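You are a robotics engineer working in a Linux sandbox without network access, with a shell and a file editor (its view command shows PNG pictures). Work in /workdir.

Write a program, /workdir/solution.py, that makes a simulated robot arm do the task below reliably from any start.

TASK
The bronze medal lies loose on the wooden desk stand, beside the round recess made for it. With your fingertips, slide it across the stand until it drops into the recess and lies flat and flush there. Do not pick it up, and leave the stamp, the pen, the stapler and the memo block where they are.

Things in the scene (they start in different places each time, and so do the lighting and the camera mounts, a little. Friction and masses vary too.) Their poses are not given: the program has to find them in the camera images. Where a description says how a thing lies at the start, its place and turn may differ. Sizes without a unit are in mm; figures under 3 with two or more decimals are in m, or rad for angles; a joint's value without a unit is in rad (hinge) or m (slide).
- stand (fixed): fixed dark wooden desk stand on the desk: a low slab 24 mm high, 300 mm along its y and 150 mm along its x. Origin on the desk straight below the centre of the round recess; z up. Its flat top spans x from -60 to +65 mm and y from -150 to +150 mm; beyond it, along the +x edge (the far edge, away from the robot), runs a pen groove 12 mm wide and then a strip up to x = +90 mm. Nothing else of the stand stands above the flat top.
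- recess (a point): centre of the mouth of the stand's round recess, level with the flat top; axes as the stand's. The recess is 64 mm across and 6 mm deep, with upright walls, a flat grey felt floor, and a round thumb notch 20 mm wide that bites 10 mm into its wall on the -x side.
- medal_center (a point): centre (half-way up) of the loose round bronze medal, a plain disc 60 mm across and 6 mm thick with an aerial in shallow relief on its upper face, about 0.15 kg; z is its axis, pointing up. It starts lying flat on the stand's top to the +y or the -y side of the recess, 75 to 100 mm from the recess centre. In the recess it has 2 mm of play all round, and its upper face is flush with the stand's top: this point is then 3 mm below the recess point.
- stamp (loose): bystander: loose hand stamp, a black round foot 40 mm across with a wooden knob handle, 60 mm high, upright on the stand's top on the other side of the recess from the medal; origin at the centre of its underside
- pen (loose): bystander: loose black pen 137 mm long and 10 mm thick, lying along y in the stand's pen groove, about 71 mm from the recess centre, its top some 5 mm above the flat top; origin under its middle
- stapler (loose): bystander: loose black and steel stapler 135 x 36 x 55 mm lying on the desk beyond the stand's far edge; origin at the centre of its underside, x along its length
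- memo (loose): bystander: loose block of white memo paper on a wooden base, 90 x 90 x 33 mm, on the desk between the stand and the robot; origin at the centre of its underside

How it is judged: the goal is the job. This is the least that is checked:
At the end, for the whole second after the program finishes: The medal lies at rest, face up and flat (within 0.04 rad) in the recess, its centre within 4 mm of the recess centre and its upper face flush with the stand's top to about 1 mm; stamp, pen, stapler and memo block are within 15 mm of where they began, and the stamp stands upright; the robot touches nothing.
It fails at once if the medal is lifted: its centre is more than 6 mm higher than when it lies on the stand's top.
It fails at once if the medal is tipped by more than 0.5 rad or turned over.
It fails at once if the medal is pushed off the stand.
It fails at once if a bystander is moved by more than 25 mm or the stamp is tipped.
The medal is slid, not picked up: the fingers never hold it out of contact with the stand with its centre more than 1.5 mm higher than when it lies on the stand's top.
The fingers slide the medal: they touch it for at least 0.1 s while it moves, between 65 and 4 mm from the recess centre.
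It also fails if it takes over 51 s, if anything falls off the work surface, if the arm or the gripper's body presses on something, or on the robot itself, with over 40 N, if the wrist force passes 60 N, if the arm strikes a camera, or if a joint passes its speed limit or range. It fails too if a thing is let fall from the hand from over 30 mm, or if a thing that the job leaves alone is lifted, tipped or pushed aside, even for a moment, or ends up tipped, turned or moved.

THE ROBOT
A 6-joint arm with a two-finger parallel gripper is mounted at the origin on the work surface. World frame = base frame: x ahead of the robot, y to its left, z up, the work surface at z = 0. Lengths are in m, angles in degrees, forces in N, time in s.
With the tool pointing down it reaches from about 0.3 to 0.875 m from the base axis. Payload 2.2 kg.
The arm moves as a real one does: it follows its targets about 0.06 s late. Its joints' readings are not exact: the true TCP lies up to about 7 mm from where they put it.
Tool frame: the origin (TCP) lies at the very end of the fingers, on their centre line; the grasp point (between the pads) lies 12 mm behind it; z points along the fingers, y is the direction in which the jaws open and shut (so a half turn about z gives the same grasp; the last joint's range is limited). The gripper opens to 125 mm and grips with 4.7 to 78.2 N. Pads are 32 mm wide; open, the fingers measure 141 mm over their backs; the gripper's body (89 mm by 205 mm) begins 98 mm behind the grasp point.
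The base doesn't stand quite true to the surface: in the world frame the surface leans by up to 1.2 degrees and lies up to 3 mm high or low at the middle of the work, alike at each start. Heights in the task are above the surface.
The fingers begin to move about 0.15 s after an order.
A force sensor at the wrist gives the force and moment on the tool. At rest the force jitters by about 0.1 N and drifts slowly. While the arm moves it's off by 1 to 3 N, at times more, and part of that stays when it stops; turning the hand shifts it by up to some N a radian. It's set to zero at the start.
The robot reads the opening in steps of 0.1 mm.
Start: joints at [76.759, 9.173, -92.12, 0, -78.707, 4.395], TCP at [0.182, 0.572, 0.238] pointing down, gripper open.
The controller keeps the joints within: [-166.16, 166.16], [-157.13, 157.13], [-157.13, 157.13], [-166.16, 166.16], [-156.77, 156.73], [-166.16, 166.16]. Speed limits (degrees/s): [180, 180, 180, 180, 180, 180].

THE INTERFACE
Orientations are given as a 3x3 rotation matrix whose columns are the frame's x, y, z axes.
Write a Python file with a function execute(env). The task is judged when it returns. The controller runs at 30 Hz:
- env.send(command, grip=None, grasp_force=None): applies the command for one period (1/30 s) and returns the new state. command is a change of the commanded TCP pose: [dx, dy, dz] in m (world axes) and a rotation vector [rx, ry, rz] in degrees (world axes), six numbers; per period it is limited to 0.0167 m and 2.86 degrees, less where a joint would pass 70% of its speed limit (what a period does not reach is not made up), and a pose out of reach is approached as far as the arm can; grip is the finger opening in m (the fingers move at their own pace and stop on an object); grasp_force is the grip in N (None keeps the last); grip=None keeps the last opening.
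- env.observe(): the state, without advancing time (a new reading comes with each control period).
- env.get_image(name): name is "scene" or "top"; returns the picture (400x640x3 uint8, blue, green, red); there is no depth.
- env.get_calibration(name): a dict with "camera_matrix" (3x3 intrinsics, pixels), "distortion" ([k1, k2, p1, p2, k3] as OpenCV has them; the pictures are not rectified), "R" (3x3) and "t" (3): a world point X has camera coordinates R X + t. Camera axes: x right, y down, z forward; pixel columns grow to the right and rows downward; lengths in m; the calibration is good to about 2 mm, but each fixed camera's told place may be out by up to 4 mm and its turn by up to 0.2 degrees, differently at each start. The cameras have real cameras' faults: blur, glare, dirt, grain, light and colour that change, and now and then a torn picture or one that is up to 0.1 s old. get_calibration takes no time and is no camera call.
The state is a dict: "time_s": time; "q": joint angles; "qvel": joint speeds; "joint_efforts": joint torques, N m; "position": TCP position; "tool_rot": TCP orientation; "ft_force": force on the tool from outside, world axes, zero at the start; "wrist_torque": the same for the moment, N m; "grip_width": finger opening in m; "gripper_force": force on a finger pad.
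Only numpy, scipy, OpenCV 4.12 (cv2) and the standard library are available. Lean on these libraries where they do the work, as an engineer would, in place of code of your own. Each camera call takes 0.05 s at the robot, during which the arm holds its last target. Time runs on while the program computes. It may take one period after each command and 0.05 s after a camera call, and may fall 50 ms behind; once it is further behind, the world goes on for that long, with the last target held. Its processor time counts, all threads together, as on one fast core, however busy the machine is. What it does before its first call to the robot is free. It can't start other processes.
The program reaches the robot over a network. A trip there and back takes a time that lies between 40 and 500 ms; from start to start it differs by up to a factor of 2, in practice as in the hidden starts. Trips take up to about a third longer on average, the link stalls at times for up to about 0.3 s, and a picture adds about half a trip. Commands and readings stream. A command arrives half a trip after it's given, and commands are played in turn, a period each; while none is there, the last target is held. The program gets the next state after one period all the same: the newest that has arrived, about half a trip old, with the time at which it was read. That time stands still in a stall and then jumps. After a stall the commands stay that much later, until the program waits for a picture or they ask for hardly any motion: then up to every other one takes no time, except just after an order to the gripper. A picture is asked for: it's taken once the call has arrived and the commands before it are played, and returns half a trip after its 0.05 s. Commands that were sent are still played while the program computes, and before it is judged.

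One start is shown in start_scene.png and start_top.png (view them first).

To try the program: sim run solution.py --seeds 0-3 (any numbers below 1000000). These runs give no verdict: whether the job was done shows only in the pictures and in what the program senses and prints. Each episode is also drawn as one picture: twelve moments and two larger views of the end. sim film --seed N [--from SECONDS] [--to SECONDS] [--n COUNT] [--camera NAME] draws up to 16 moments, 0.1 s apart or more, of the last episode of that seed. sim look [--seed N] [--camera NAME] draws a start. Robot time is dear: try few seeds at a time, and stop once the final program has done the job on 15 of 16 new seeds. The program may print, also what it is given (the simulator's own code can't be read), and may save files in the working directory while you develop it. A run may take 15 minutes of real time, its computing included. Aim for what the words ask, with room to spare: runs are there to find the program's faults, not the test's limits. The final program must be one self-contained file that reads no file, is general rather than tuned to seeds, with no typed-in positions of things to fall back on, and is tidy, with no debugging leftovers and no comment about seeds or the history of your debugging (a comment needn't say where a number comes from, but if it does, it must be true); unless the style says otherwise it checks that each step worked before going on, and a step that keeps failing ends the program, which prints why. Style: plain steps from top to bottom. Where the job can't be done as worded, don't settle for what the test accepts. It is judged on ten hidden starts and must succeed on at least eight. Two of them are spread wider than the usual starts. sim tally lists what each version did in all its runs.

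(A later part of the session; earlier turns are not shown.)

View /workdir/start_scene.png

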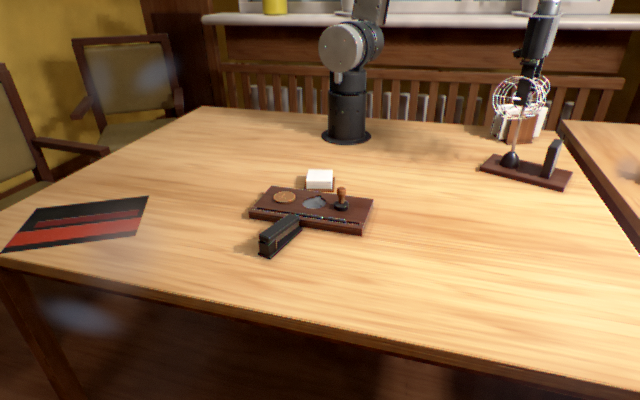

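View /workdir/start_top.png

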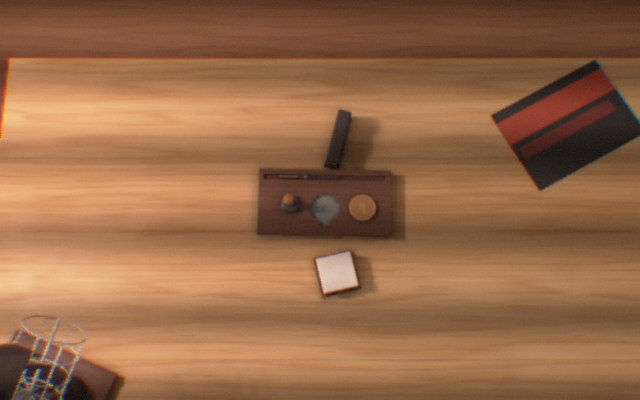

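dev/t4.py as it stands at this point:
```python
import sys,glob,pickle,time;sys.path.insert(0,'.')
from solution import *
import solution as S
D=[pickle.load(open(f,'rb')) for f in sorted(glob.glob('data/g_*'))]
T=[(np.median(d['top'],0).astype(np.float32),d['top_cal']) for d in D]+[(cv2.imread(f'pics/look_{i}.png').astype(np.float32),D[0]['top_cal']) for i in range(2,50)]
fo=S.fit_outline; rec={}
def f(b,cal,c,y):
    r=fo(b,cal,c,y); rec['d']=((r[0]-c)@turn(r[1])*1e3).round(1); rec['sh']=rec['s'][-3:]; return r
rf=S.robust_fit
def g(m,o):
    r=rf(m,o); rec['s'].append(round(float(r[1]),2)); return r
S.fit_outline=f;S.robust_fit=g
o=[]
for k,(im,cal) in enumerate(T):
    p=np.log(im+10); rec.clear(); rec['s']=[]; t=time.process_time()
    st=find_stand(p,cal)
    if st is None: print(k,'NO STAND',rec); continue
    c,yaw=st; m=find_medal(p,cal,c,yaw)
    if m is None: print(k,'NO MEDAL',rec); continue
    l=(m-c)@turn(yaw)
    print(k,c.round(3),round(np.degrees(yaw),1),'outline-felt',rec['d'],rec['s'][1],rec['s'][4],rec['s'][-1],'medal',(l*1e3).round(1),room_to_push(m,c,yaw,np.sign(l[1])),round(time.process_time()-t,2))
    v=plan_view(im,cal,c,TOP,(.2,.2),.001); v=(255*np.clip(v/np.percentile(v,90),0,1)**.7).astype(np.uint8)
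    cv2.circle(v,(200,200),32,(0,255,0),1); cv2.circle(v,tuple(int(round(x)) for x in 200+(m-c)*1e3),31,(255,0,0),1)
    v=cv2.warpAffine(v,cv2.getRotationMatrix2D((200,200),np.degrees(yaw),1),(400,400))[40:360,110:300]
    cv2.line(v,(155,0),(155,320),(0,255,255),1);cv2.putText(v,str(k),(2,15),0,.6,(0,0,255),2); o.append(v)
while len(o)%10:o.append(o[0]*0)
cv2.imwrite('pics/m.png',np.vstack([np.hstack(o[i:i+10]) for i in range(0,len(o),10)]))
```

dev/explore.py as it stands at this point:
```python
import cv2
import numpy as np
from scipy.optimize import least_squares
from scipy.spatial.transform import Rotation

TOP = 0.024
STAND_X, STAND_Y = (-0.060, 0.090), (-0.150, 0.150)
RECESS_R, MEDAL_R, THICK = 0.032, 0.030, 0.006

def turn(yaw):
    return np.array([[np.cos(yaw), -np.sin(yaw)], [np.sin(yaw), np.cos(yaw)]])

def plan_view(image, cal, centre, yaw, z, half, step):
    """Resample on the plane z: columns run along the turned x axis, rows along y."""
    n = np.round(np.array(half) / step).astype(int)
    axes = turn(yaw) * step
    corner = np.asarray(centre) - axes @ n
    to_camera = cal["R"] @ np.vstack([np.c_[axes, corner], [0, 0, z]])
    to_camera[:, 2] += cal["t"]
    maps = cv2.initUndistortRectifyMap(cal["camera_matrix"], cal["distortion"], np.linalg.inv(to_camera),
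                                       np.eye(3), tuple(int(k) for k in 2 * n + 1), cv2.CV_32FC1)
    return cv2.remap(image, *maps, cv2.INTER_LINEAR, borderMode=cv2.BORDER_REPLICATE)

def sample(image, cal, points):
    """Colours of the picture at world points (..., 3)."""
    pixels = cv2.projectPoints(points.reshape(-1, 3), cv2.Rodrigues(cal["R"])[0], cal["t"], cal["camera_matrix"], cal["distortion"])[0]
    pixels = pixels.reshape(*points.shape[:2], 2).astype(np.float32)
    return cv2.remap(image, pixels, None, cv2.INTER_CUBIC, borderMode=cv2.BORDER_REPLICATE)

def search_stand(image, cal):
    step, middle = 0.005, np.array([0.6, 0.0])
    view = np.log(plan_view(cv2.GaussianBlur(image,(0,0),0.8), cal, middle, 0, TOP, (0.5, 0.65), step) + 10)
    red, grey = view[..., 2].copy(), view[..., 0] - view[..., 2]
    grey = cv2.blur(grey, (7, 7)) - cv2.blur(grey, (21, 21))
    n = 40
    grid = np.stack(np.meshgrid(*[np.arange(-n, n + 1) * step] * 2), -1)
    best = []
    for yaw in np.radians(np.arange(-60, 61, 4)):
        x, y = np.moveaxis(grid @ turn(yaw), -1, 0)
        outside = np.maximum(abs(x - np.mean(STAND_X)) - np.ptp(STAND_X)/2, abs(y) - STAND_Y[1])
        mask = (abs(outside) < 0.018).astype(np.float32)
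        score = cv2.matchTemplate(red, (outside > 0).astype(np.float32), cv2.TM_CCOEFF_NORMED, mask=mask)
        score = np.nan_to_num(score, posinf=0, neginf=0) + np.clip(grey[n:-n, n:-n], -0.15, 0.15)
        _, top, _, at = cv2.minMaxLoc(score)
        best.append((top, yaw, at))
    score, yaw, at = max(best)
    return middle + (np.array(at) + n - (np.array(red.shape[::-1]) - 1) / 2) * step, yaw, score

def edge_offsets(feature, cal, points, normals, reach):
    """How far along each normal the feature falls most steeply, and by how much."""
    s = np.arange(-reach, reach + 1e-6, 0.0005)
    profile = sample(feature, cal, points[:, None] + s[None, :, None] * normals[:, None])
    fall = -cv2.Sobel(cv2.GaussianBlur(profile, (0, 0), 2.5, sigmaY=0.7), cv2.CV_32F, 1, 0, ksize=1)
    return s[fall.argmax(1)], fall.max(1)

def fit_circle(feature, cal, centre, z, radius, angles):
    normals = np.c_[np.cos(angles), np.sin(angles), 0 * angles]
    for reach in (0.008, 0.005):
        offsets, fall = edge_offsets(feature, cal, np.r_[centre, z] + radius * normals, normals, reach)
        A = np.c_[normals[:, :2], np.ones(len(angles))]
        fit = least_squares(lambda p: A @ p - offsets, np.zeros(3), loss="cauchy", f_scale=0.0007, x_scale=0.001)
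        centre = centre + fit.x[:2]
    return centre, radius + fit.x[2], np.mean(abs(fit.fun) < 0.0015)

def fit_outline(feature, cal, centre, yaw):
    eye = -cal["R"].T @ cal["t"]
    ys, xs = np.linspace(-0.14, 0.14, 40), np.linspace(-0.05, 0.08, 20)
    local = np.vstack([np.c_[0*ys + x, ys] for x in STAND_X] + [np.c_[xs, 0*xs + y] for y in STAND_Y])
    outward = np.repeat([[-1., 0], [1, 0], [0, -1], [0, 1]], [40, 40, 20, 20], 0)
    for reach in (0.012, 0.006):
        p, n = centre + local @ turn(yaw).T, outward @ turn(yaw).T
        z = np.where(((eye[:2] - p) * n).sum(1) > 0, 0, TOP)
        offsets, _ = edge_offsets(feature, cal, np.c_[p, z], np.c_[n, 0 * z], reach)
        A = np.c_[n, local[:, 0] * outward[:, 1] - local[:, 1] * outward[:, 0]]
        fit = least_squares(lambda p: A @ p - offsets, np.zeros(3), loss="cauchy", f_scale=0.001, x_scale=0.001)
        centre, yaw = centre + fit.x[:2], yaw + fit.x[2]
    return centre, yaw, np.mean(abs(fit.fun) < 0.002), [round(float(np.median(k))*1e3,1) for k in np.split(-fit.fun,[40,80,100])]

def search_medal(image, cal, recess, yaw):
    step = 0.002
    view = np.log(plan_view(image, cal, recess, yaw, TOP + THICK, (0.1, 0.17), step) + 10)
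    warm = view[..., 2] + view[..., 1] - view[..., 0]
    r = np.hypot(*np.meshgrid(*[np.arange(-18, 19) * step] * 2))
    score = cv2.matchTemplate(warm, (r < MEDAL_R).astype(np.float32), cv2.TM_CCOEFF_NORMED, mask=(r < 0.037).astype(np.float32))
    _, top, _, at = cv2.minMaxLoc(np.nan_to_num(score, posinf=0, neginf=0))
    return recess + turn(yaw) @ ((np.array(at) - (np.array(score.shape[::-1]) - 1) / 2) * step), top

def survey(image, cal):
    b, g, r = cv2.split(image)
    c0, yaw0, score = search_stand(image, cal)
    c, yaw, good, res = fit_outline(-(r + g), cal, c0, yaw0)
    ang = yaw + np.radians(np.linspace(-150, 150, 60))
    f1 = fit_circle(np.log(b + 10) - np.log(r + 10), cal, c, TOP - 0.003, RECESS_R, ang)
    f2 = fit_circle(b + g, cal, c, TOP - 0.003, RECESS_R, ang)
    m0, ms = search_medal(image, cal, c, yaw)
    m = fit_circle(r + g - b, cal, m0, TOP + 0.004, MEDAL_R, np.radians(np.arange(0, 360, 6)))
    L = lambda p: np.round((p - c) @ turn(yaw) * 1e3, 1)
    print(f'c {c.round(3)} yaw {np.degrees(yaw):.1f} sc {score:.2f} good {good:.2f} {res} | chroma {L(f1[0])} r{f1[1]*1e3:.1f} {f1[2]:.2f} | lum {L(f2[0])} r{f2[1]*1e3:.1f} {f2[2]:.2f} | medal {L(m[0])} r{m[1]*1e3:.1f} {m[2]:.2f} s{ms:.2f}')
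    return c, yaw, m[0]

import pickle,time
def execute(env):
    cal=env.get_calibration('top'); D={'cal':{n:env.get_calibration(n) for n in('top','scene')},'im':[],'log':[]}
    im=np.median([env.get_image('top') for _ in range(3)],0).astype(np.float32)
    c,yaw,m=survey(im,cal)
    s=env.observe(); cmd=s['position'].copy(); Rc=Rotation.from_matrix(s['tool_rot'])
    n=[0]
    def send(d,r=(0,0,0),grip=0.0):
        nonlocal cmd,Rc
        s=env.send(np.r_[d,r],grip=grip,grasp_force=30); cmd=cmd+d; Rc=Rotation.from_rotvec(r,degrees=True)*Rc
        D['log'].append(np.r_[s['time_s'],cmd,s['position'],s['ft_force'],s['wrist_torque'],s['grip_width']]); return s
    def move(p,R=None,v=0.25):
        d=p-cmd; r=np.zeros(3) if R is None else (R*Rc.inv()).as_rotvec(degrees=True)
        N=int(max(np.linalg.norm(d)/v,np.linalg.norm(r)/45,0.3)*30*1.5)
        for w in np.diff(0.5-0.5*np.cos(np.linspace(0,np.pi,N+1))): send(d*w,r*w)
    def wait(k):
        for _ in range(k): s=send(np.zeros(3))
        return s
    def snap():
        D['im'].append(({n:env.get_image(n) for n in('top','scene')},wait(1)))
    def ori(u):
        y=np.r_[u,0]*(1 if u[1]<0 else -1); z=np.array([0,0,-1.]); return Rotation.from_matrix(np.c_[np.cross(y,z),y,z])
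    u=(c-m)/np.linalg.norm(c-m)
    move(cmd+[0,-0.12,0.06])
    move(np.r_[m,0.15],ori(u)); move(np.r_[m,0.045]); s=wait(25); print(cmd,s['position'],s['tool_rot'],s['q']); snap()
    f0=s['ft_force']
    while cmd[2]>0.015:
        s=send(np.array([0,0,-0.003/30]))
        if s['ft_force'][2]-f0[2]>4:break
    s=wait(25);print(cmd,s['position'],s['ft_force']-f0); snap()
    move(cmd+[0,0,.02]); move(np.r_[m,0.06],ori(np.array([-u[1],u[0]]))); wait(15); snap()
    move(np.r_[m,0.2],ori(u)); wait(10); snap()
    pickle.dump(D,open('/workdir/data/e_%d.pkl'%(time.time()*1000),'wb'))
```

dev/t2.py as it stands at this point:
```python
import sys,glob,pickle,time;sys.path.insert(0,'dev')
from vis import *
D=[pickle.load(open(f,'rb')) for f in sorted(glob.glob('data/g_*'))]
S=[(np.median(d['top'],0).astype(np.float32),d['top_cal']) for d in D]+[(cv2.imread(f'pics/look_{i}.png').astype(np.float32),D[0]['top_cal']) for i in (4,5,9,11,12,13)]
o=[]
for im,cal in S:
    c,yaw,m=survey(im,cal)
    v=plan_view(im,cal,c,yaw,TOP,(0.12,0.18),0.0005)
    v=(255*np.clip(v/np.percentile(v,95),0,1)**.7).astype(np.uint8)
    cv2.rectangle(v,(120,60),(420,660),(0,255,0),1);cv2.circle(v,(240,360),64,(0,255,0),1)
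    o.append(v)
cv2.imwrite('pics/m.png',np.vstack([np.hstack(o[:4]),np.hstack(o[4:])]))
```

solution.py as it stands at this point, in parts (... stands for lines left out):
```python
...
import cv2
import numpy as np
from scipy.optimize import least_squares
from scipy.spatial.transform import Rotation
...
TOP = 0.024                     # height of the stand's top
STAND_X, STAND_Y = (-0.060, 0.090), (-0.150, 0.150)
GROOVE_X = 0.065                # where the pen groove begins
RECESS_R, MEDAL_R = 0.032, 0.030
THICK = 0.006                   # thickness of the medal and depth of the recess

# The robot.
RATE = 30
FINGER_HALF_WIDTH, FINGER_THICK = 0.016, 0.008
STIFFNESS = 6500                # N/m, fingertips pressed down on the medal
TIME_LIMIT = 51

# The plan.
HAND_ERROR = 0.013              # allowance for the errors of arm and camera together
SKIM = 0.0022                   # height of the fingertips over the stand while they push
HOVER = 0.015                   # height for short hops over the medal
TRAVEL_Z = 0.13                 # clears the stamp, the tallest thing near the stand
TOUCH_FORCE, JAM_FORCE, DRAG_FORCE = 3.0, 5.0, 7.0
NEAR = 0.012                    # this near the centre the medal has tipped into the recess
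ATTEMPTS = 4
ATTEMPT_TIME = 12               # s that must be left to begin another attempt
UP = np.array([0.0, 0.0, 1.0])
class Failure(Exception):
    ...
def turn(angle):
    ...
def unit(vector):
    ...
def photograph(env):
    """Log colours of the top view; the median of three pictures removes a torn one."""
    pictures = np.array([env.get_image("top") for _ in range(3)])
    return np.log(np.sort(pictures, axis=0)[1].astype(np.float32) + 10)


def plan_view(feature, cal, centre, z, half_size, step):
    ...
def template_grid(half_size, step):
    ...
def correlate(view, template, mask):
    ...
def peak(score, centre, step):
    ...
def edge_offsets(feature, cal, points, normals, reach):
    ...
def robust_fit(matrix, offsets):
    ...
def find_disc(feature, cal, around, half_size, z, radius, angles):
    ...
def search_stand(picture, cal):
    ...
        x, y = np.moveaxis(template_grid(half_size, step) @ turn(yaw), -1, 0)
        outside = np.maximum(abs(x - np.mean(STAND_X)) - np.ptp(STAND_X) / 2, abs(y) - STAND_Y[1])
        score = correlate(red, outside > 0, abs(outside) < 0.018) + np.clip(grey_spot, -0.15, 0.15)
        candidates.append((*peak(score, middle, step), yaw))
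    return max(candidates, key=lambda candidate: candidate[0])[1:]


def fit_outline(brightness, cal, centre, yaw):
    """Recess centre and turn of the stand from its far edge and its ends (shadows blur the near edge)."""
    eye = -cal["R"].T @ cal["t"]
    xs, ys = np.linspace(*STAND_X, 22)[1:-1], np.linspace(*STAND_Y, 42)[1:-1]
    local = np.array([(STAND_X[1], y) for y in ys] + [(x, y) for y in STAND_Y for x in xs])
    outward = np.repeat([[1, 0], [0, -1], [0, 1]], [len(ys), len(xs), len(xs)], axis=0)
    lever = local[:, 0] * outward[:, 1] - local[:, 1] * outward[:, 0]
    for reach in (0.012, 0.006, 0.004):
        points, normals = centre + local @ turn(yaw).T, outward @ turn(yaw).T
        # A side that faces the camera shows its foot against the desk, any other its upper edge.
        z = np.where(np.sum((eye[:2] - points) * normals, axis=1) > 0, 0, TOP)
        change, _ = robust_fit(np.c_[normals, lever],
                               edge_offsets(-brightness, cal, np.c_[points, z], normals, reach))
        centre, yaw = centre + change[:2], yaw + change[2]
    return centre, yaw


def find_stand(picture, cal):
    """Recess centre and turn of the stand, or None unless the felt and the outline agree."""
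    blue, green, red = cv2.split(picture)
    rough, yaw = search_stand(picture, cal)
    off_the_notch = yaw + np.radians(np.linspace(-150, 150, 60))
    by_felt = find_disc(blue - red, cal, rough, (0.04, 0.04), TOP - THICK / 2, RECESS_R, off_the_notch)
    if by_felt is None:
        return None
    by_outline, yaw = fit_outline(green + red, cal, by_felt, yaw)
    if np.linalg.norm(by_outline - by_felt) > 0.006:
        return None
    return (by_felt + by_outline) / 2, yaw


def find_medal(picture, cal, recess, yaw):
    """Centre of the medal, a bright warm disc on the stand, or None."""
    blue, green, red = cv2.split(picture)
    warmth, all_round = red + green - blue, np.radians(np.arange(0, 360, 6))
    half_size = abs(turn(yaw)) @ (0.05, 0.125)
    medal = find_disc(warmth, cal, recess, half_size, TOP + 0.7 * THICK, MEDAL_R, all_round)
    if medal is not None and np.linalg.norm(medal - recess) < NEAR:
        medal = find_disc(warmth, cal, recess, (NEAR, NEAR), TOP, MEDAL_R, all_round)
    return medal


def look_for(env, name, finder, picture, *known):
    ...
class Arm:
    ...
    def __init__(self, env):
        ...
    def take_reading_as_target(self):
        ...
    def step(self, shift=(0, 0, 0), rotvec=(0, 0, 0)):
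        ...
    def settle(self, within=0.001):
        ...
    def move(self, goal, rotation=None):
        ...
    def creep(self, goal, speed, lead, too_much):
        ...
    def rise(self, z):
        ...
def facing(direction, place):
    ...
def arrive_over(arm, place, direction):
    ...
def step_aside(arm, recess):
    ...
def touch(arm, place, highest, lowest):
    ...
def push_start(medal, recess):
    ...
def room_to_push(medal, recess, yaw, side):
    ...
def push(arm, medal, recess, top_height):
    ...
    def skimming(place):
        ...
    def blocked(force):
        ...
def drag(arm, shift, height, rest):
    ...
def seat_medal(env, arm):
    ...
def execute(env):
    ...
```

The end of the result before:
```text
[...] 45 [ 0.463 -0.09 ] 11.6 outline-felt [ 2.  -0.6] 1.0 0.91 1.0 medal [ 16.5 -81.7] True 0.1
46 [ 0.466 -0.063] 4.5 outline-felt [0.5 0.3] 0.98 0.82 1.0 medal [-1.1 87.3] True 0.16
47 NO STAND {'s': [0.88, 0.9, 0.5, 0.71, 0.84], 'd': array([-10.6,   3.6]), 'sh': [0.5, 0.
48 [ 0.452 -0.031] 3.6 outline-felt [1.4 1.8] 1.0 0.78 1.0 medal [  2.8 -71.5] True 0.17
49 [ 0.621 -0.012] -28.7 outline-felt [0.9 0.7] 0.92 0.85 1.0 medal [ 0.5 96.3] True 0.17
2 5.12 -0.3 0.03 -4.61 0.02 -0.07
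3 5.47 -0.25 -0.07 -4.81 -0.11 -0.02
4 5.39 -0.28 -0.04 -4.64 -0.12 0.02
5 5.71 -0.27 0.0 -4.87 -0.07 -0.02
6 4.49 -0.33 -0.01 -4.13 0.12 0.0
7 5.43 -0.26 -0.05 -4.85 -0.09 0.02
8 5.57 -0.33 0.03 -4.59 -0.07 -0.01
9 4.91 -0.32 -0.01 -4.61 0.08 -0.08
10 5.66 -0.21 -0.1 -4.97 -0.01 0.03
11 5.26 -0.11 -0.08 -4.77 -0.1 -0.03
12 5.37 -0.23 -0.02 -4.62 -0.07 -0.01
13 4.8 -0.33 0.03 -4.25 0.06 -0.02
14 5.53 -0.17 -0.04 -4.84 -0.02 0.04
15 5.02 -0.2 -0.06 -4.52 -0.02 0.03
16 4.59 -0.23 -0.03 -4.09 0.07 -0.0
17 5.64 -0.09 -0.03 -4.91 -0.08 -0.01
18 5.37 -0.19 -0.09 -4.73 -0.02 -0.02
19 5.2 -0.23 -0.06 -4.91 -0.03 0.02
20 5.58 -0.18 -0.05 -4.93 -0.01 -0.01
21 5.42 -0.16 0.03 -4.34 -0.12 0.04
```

```bash
cd /workdir; python3 - <<'E'
s=open('solution.py').read()
s=s.replace('''    """Recess centre and turn of the stand from its far edge and its ends (shadows blur the near edge)."""''','''    """Recess centre and turn of the stand as its outline gives them."""''')
s=s.replace("[(STAND_X[1], y) for y in ys] + [","[(x, y) for x in STAND_X for y in ys] + [")
s=s.replace("[[1, 0], [0, -1], [0, 1]], [len(ys), len(xs), len(xs)]","[[-1, 0], [1, 0], [0, -1], [0, 1]], [len(ys)] * 2 + [len(xs)] * 2")
s=s.replace("def fit_outline(brightness,","def fit_outline(darkness,").replace("edge_offsets(-brightness,","edge_offsets(darkness,").replace("(0.012, 0.006, 0.004)","(0.009, 0.006, 0.004)")
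s=s.replace("    by_outline, yaw = fit_outline(green + red, cal, by_felt, yaw)","    # In inverse brightness the dark stand's edge outweighs the edge of its shadow.\n    by_outline, yaw = fit_outline(np.exp(-green), cal, by_felt, yaw)")
s=s.replace('''    return np.log(np.sort(pictures, axis=0)[1].astype(np.float32) + 10)
''','''    return develop(np.sort(pictures, axis=0)[1])


def develop(picture):
    """Undo the lens's colour fringes and take logarithms, so that shading only adds an offset."""
    height, width = picture.shape[:2]
    planes = [cv2.warpAffine(plane, cv2.getRotationMatrix2D((width / 2, height / 2), 0, scale), (width, height),
                             flags=cv2.INTER_CUBIC, borderMode=cv2.BORDER_REPLICATE)
              for plane, scale in zip(cv2.split(picture), COLOUR_SCALES)]
    return np.log(cv2.merge(planes).astype(np.float32) + 10)
''')
s=s.replace("TIME_LIMIT = 51\n","TIME_LIMIT = 51\nCOLOUR_SCALES = (1.005, 1.0, 0.995)     # bring the top camera's blue and red onto its green\n")
open('solution.py','w').write(s)
E
sed -i 's/p=np.log(im+10)/p=develop(im.astype(np.uint8))/' dev/t4.py; python3 dev/t4.py | cut -c1-90
```

```text
0 [0.489 0.043] 23.2 outline-felt [-1.7  0.6] 1.0 0.88 1.0 medal [39.3 94.6] False 0.17
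1 [ 0.677 -0.015] -25.1 outline-felt [ 1.1 -0.2] 1.0 0.9 1.0 medal [ -8.  102.6] True 0.16
2 [ 0.58  -0.135] -18.6 outline-felt [0.2 0.7] 1.0 1.0 1.0 medal [ 17.1 102.6] True 0.17
3 [ 0.578 -0.201] 0.7 outline-felt [ 1.2 -1.3] 1.0 1.0 1.0 medal [-7.5 82.1] True 0.17
4 [0.582 0.028] -28.6 outline-felt [1. 0.] 0.98 0.99 1.0 medal [  9.2 104.7] True 0.16
5 [0.67  0.186] -8.4 outline-felt [0.4 1.5] 1.0 0.67 1.0 medal [ 31.4 -93.9] False 0.17
6 [ 0.641 -0.185] 1.2 outline-felt [ 1.4 -0.4] 0.98 1.0 1.0 medal [ -8.6 -88.8] True 0.16
7 [0.554 0.033] -21.8 outline-felt [0.6 1.2] 1.0 0.93 1.0 medal [ 5.3 87.7] True 0.17
8 [0.499 0.17 ] 17.3 outline-felt [0.8 0.4] 1.0 0.87 1.0 medal [ -8.6 -87.1] True 0.16
9 [0.588 0.054] 14.3 outline-felt [-0.3 -0.2] 1.0 0.92 1.0 medal [ 11.2 -73.3] True 0.17
10 [ 0.622 -0.104] -22.5 outline-felt [1.4 0.6] 1.0 0.97 1.0 medal [ 0.3 84. ] True 0.17
11 [0.584 0.078] -29.2 outline-felt [ 0.2 -0.5] 1.0 0.97 1.0 medal [-14.5 -77.6] True 0.17
12 [0.613 0.109] -15.6 outline-felt [0.2 1.2] 0.97 0.5 1.0 medal [15.5 95.1] True 0.17
13 [0.508 0.133] -15.9 outline-felt [0.7 0.5] 1.0 0.59 1.0 medal [ 12.2 -88.9] True 0.17
14 NO STAND {'s': [0.95, 1.0, 0.55, 0.66, 0.75], 'd': array([-6.8,  2.6]), 'sh': [0.55, 0.
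15 [0.586 0.168] 15.0 outline-felt [ 0.4 -0.8] 1.0 0.88 1.0 medal [20.2 86.6] True 0.17
16 [0.6   0.075] -28.7 outline-felt [-0.5 -0.6] 0.93 0.8 1.0 medal [  0.5 -92. ] True 0.17
17 [ 0.499 -0.132] -10.3 outline-felt [1.  0.5] 1.0 0.8 1.0 medal [ -0.9 -87.1] True 0.17
18 [0.571 0.074] -25.4 outline-felt [-0.1 -1.7] 1.0 0.91 1.0 medal [ 34.8 -92. ] False 0.1
19 [0.641 0.095] -23.6 outline-felt [0.4 0.6] 1.0 0.82 1.0 medal [ -1.9 -85.1] True 0.17
20 [ 0.458 -0.066] -1.2 outline-felt [ 0.6 -0.4] 1.0 1.0 1.0 medal [ 7.  77.8] True 0.17
21 [0.444 0.01 ] 21.1 outline-felt [0.5 0.2] 1.0 0.9 1.0 medal [ 4.7 87.1] True 0.17
22 [0.557 0.16 ] -0.8 outline-felt [1.3 3.4] 1.0 0.94 1.0 medal [-13.4  86.8] True 0.17
23 [0.524 0.072] -23.2 outline-felt [1.9 0.2] 1.0 0.83 1.0 medal [ 5.3 91.5] True 0.17
24 [ 0.625 -0.019] -3.2 outline-felt [0.7 1.3] 0.97 0.97 1.0 medal [ -5.9 103.9] True 0.17
25 [ 0.456 -0.066] -9.0 outline-felt [ 0.2 -0.7] 1.0 0.97 1.0 medal [14.9 99.8] True 0.17
26 [ 0.482 -0.039] 7.6 outline-felt [-0.6 -2. ] 1.0 0.81 1.0 medal [ -7.3 -93.6] True 0.17
27 [0.682 0.051] -11.5 outline-felt [1.1 0.6] 1.0 0.7 1.0 medal [-3.9 99. ] True 0.17
28 [0.531 0.21 ] -30.6 outline-felt [2.4 0.4] 1.0 0.8 1.0 medal [-11.2  96.1] True 0.16
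29 [ 0.516 -0.072] -19.3 outline-felt [1.1 0.2] 0.98 0.84 1.0 medal [-19.9  84. ] False 0.
30 [ 0.609 -0.077] 1.9 outline-felt [-0.6  1.6] 1.0 0.66 1.0 medal [  5.2 -73. ] True 0.17
31 [ 0.489 -0.053] 1.6 outline-felt [ 0.2 -0.4] 0.95 0.95 1.0 medal [18.8 98.2] True 0.17
32 [0.617 0.043] 15.4 outline-felt [2.1 2.8] 1.0 0.72 1.0 medal [-13.4  78.2] True 0.17
33 [ 0.524 -0.15 ] 13.4 outline-felt [0.5 0.4] 1.0 0.7 1.0 medal [ 12.7 -93.7] True 0.18
34 [0.498 0.039] 7.4 outline-felt [ 0.8 -3.2] 0.87 0.97 1.0 medal [  3.5 -49.6] True 0.17
35 [ 0.628 -0.087] 18.2 outline-felt [-3.6 -0.8] 1.0 0.68 1.0 medal [ -4.2 -82.8] True 0.1
36 [ 0.516 -0.092] 0.3 outline-felt [ 0.1 -0.2] 1.0 0.99 1.0 medal [-12.5  92.7] True 0.17
37 [0.44  0.112] 10.0 outline-felt [ 0.6 -0.3] 1.0 1.0 1.0 medal [ 6. 92.] True 0.17
38 [ 0.597 -0.116] 0.5 outline-felt [-5.   0.7] 0.98 0.85 1.0 medal [ 11.1 -97.6] True 0.1
39 [ 0.555 -0.055] -9.0 outline-felt [ 0.3 -0.1] 0.8 1.0 1.0 medal [ -0.3 -82. ] True 0.17
40 [0.504 0.071] -25.7 outline-felt [ 1.7 -0.3] 1.0 0.99 1.0 medal [ -7.8 -91. ] True 0.17
41 [ 0.481 -0.122] 17.2 outline-felt [ 0.3 -0.8] 0.98 0.78 1.0 medal [  5.6 106.5] True 0.
42 [ 0.563 -0.024] 16.2 outline-felt [2.2 1.3] 1.0 0.7 1.0 medal [-15.5 -90.2] True 0.18
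43 [ 0.608 -0.212] 12.9 outline-felt [ 1.7 -0.7] 1.0 0.82 1.0 medal [16.  99.3] True 0.17
44 [ 0.453 -0.018] 25.0 outline-felt [-0.5 -0.4] 1.0 0.98 1.0 medal [ 8.  90.1] True 0.17
45 [ 0.463 -0.09 ] 11.7 outline-felt [ 0.8 -0.6] 0.98 1.0 1.0 medal [ 17.5 -80.7] True 0.1
46 [ 0.466 -0.063] 4.4 outline-felt [0.8 0.5] 0.98 0.89 1.0 medal [-0.  87.5] True 0.17
47 [0.638 0.123] -21.0 outline-felt [0.3 3.3] 1.0 0.67 1.0 medal [-3.5 79.4] True 0.17
48 [ 0.451 -0.031] 3.7 outline-felt [0.7 1.4] 1.0 0.85 1.0 medal [  4.  -70.3] True 0.17
49 [ 0.621 -0.012] -28.7 outline-felt [0.6 0.2] 1.0 0.96 1.0 medal [ 0.1 95.9] True 0.16
```

```bash
cd /workdir; python3 - <<'E'
s=open('solution.py').read()
a=s.index("def fit_outline"); b=s.index("def find_medal")
s=s[:a]+'''def fit_turn(darkness, cal, recess, yaw):
    """Turn of the stand from its four sides, or None. Each side may lie off by itself, as a shadow's edge does."""
    xs, ys = np.linspace(*STAND_X, 22)[1:-1], np.linspace(*STAND_Y, 42)[1:-1]
    local = np.array([(x, y) for x in STAND_X for y in ys] + [(x, y) for y in STAND_Y for x in xs])
    sides = np.repeat(np.eye(4), [len(ys), len(ys), len(xs), len(xs)], axis=0)
    outward = sides @ [[-1, 0], [1, 0], [0, -1], [0, 1]]
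    lever = local[:, 0] * outward[:, 1] - local[:, 1] * outward[:, 0]
    for reach in (0.012, 0.009, 0.009):
        points = np.c_[recess + local @ turn(yaw).T, np.full(len(local), TOP)]
        change, share = robust_fit(np.c_[lever, sides],
                                   edge_offsets(darkness, cal, points, outward @ turn(yaw).T, reach))
        yaw += change[0]
    return yaw if share > 0.4 else None


def find_stand(picture, cal):
    """Recess centre, from its grey felt, and turn of the stand; or None."""
    blue, green, red = cv2.split(picture)
    rough, yaw = search_stand(picture, cal)
    off_the_notch = yaw + np.radians(np.linspace(-150, 150, 60))
    recess = find_disc(blue - red, cal, rough, (0.04, 0.04), TOP - THICK / 2, RECESS_R, off_the_notch)
    if recess is None:
        return None
    yaw = fit_turn(-green, cal, recess, yaw)
    return None if yaw is None else (recess, yaw)


'''+s[b:]
open('solution.py','w').write(s)
E
sed -i 's/^fo=S.fit_outline; /fo=None;/; s/S.fit_outline=f;//; s/,.outline-felt.,rec\[.d.\]//' dev/t4.py; python3 dev/t4.py | cut -c1-70
cat > dev/mk.py <<'E'
# builds a logging copy of the solution
import sys
s=open('solution.py').read()
for a,b in zip(sys.argv[1::2],sys.argv[2::2]):
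    assert a in s,a; s=s.replace(a,b)
s+='''
import pickle,time
_ex=execute
class W:
    def __init__(s,e): s.e=e; s.log=[]; s.im=[]; s.observe=e.observe; s.get_calibration=e.get_calibration
    def get_image(s,n):
        i=s.e.get_image(n); s.im.append(i); return i
    def send(s,c,**k):
        r=s.e.send(c,**k); s.log.append(np.r_[r['time_s'],r['position']*1e3,r['ft_force'],c[:3]*1e3]); return r
def _wrap(n):
    f=globals()[n]
    def g(*a):
        r=f(*a); print('  [%.1f]'%_w.e.observe()['time_s'],n,r if n!='touch' else round(r[0]*1e3,2)); return r
    globals()[n]=g
for _n in('touch','push','drag','find_stand','find_medal'): _wrap(_n)
def execute(env):
    global _w
    _w=W(env); _ex(_w)
    pickle.dump({'log':np.array(_w.log),'im':_w.im,'cal':env.get_calibration('top')},open('/workdir/data/r_%d.pkl'%(time.time()*1e3),'wb'))
'''
open('dev/logged.py','w').write(s)
E
python3 dev/mk.py; sim run dev/logged.py --seeds 0-2
```

```text
0 [0.489 0.043] 23.1 1.0 0.78 1.0 medal [38.4 94.9] False 0.18
1 [ 0.677 -0.015] -25.1 1.0 0.79 1.0 medal [ -7.5 102.5] True 0.17
2 [ 0.58  -0.136] -18.6 1.0 0.98 1.0 medal [ 17.1 103. ] True 0.18
3 [ 0.577 -0.2  ] 0.7 1.0 1.0 1.0 medal [-6.9 81.4] True 0.17
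4 [0.582 0.029] -28.6 0.98 0.86 1.0 medal [  9.8 104.7] True 0.18
5 [0.669 0.185] -8.3 1.0 0.8 1.0 medal [ 31.6 -93.2] False 0.17
6 [ 0.64  -0.185] 1.2 0.98 0.98 1.0 medal [ -7.9 -89. ] True 0.17
7 [0.553 0.032] -21.7 1.0 0.8 1.0 medal [ 5.7 88.3] True 0.18
8 [0.498 0.169] 17.3 1.0 0.97 1.0 medal [ -8.2 -86.9] True 0.18
9 [0.588 0.054] 14.3 1.0 0.91 1.0 medal [ 11.  -73.4] True 0.17
10 [ 0.621 -0.104] -22.2 1.0 0.72 1.0 medal [ 1.6 84.3] True 0.18
11 [0.584 0.078] -29.3 1.0 0.95 1.0 medal [-14.2 -77.8] True 0.18
12 [0.613 0.108] -15.3 0.97 0.78 1.0 medal [16.  95.7] True 0.18
13 [0.508 0.133] -15.8 1.0 0.82 1.0 medal [ 12.3 -88.6] True 0.18
14 [0.697 0.031] 15.1 1.0 0.72 1.0 medal [  3.4 -66.8] True 0.18
15 [0.586 0.168] 15.0 1.0 0.84 1.0 medal [20.4 86.2] True 0.18
16 [0.6   0.075] -28.7 0.93 0.79 1.0 medal [  0.2 -92.3] True 0.18
17 [ 0.499 -0.132] -10.1 1.0 0.88 1.0 medal [ -0.7 -86.9] True 0.18
18 [0.572 0.075] -25.0 1.0 0.86 1.0 medal [ 34.2 -93.1] False 0.18
19 [0.641 0.095] -23.6 1.0 0.88 1.0 medal [ -1.7 -84.8] True 0.17
20 [ 0.458 -0.065] -1.1 1.0 0.97 1.0 medal [ 7.4 77.6] True 0.17
21 [0.444 0.01 ] 21.0 1.0 0.78 1.0 medal [ 4.9 87.2] True 0.17
22 [0.557 0.158] -0.8 1.0 0.93 1.0 medal [-12.7  88.5] True 0.17
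23 [0.523 0.073] -23.5 1.0 0.91 1.0 medal [ 5.8 91.5] True 0.17
24 [ 0.625 -0.019] -3.2 0.97 0.96 1.0 medal [ -5.5 104.5] True 0.17
25 [ 0.455 -0.065] -9.0 1.0 0.94 1.0 medal [15.  99.4] True 0.17
26 [ 0.482 -0.038] 7.5 1.0 0.91 1.0 medal [ -7.5 -94.7] True 0.17
27 [0.681 0.051] -11.6 1.0 0.9 1.0 medal [-3.4 99.3] True 0.17
28 [0.53 0.21] -30.7 1.0 0.83 1.0 medal [-10.2  96.2] True 0.17
29 [ 0.516 -0.072] -19.2 0.98 0.87 1.0 medal [-19.2  84.2] False 0.17
30 [ 0.61  -0.078] 2.9 1.0 0.79 1.0 medal [  3.6 -72.3] True 0.17
31 [ 0.489 -0.052] 1.4 0.95 0.93 1.0 medal [18.6 98.1] True 0.17
32 [0.616 0.041] 15.7 1.0 0.85 1.0 medal [-12.   79.7] True 0.17
33 [ 0.524 -0.15 ] 13.4 1.0 0.98 1.0 medal [ 12.8 -93.4] True 0.17
34 [0.498 0.04 ] 7.4 0.87 0.88 1.0 medal [  4.  -51.1] True 0.17
35 [ 0.63  -0.086] 20.4 1.0 0.85 1.0 medal [ -9.2 -82.9] True 0.17
36 [ 0.516 -0.092] 0.2 1.0 0.95 1.0 medal [-12.4  92.6] True 0.17
37 [0.44  0.112] 10.0 1.0 0.99 1.0 medal [ 6.2 91.8] True 0.17
38 [ 0.599 -0.117] 3.5 0.98 0.79 1.0 medal [  3.4 -97.6] True 0.17
39 [ 0.555 -0.055] -8.9 0.8 0.97 1.0 medal [ -0.3 -82. ] True 0.17
40 [0.503 0.071] -25.6 1.0 0.93 1.0 medal [ -7.1 -91.2] True 0.17
41 [ 0.481 -0.122] 17.4 0.98 0.98 1.0 medal [  5.9 106.1] True 0.17
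42 [ 0.562 -0.025] 16.3 1.0 0.69 1.0 medal [-14.5 -89.5] True 0.17
43 [ 0.607 -0.212] 12.9 1.0 0.83 1.0 medal [16.8 98.9] True 0.18
44 [ 0.453 -0.018] 25.0 1.0 0.91 1.0 medal [ 7.8 89.9] True 0.17
45 [ 0.462 -0.089] 11.8 0.98 0.98 1.0 medal [ 17.9 -81.1] True 0.17
46 [ 0.466 -0.063] 4.4 0.98 0.82 1.0 medal [ 0.4 87.7] True 0.17
47 [0.638 0.121] -21.5 1.0 0.82 1.0 medal [-4. 81.] True 0.17
48 [ 0.451 -0.032] 3.7 1.0 0.93 1.0 medal [  4.4 -69.6] True 0.17
49 [ 0.621 -0.012] -28.7 1.0 0.96 1.0 medal [ 0.4 96.1] True 0.17
seed 0: ran (34.34 s, 0.21 s of it while the program computed)
  peaks (forces smoothed over 0.04 s; joint_speed as a share of its limit): {'wrist_N': 8.75, 'joint_speed': 0.27}
  printed:
      [0.7] find_stand (array([ 0.67684212, -0.01477244]), np.float64(-0.43894340625265066))
      [0.7] find_medal [0.71365837 0.0812067 ]
      [9.8] touch 16.62
      [13.1] touch 29.44
    pushing the medal to the recess
      [22.8] push None
      [26.4] find_medal [ 0.67539519 -0.01284028]
      [31.8] touch 22.66
    medal 2.4 mm off centre, its face +0.0 mm from flush
    done: the medal lies flush in the recess
seed 1: ran (42.23 s, 0.21 s of it while the program computed)
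  peaks (forces smoothed over 0.04 s; joint_speed as a share of its limit): {'wrist_N': 14.55, 'joint_speed': 0.3}
  printed:
      [0.7] find_stand (array([0.48946134, 0.04339491]), np.float64(0.40370178219772035))
      [0.7] find_medal [0.48746945 0.14576327]
      [9.2] touch 15.59
      [12.2] touch 28.23
    no room behind the medal: dragging it into line with the recess
      [15.2] drag None
      [18.3] find_medal [0.45135063 0.13045461]
      [22.5] touch 27.75
    pushing the medal to the recess
      [31.9] push None
      [34.8] find_medal [0.48832646 0.04460509]
      [39.7] touch 21.82
    medal 1.7 mm off centre, its face +0.2 mm from flush
    done: the medal lies flush in the recess
seed 2: ran (33.86 s, 0.21 s of it while the program computed)
  peaks (forces smoothed over 0.04 s; joint_speed as a share of its limit): {'wrist_N': 11.81, 'joint_speed': 0.32}
  printed:
      [0.8] find_stand (array([ 0.57576342, -0.14728699]), np.float64(-0.36984436843005164))
      [0.8] find_medal [ 0.62944476 -0.0575973 ]
      [10.2] touch 14.95
      [13.3] touch 27.92
    pushing the medal to the recess
      [23.0] push None
      [26.1] find_medal [ 0.5764879  -0.14430246]
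      [31.3] touch 20.86
    medal 3.1 mm off centre, its face -0.1 mm from flush
    done: the medal lies flush in the recess
seed 0 drawn, picture: /workdir/pics/film_6_0.png
seed 1 drawn, picture: /workdir/pics/film_6_1.png
seed 2 drawn, picture: /workdir/pics/film_6_2.png
3 run
```

View /workdir/pics/film_6_1.png

```bash
cd /workdir; cat > dev/plot.py <<'E'
import sys,glob,pickle,cv2,numpy as np
n=int(sys.argv[1]); o=[]
for f in sorted(glob.glob('data/r_*'))[-n:]:
    D=pickle.load(open(f,'rb'));L=D['log'];im=np.full((400,1800,3),255,np.uint8);X=L[:,0]*35
    for t in range(0,52,2): cv2.line(im,(t*35,0),(t*35,400),(225,)*3);cv2.putText(im,str(t),(t*35,395),0,.4,(0,0,0))
    for v in(-10,-5,0,5,10,15): cv2.line(im,(0,250-v*10),(1800,250-v*10),(225,)*3)
    def pl(y,c): cv2.polylines(im,[np.c_[X,np.clip(y,0,399)].astype(np.int32)],False,c)
    for k,c in zip((4,5,6),((0,0,255),(0,160,0),(255,0,0))): pl(250-L[:,k]*10,c)
    pl(200-(L[:,3]-10)*4,(0,0,0)); pl(390-np.linalg.norm(L[:,7:9],axis=1)*30*2,(200,0,200)); o.append(im)
cv2.imwrite('pics/m.png',np.vstack(o))
E
python3 dev/plot.py 3
```

View /workdir/pics/m.png

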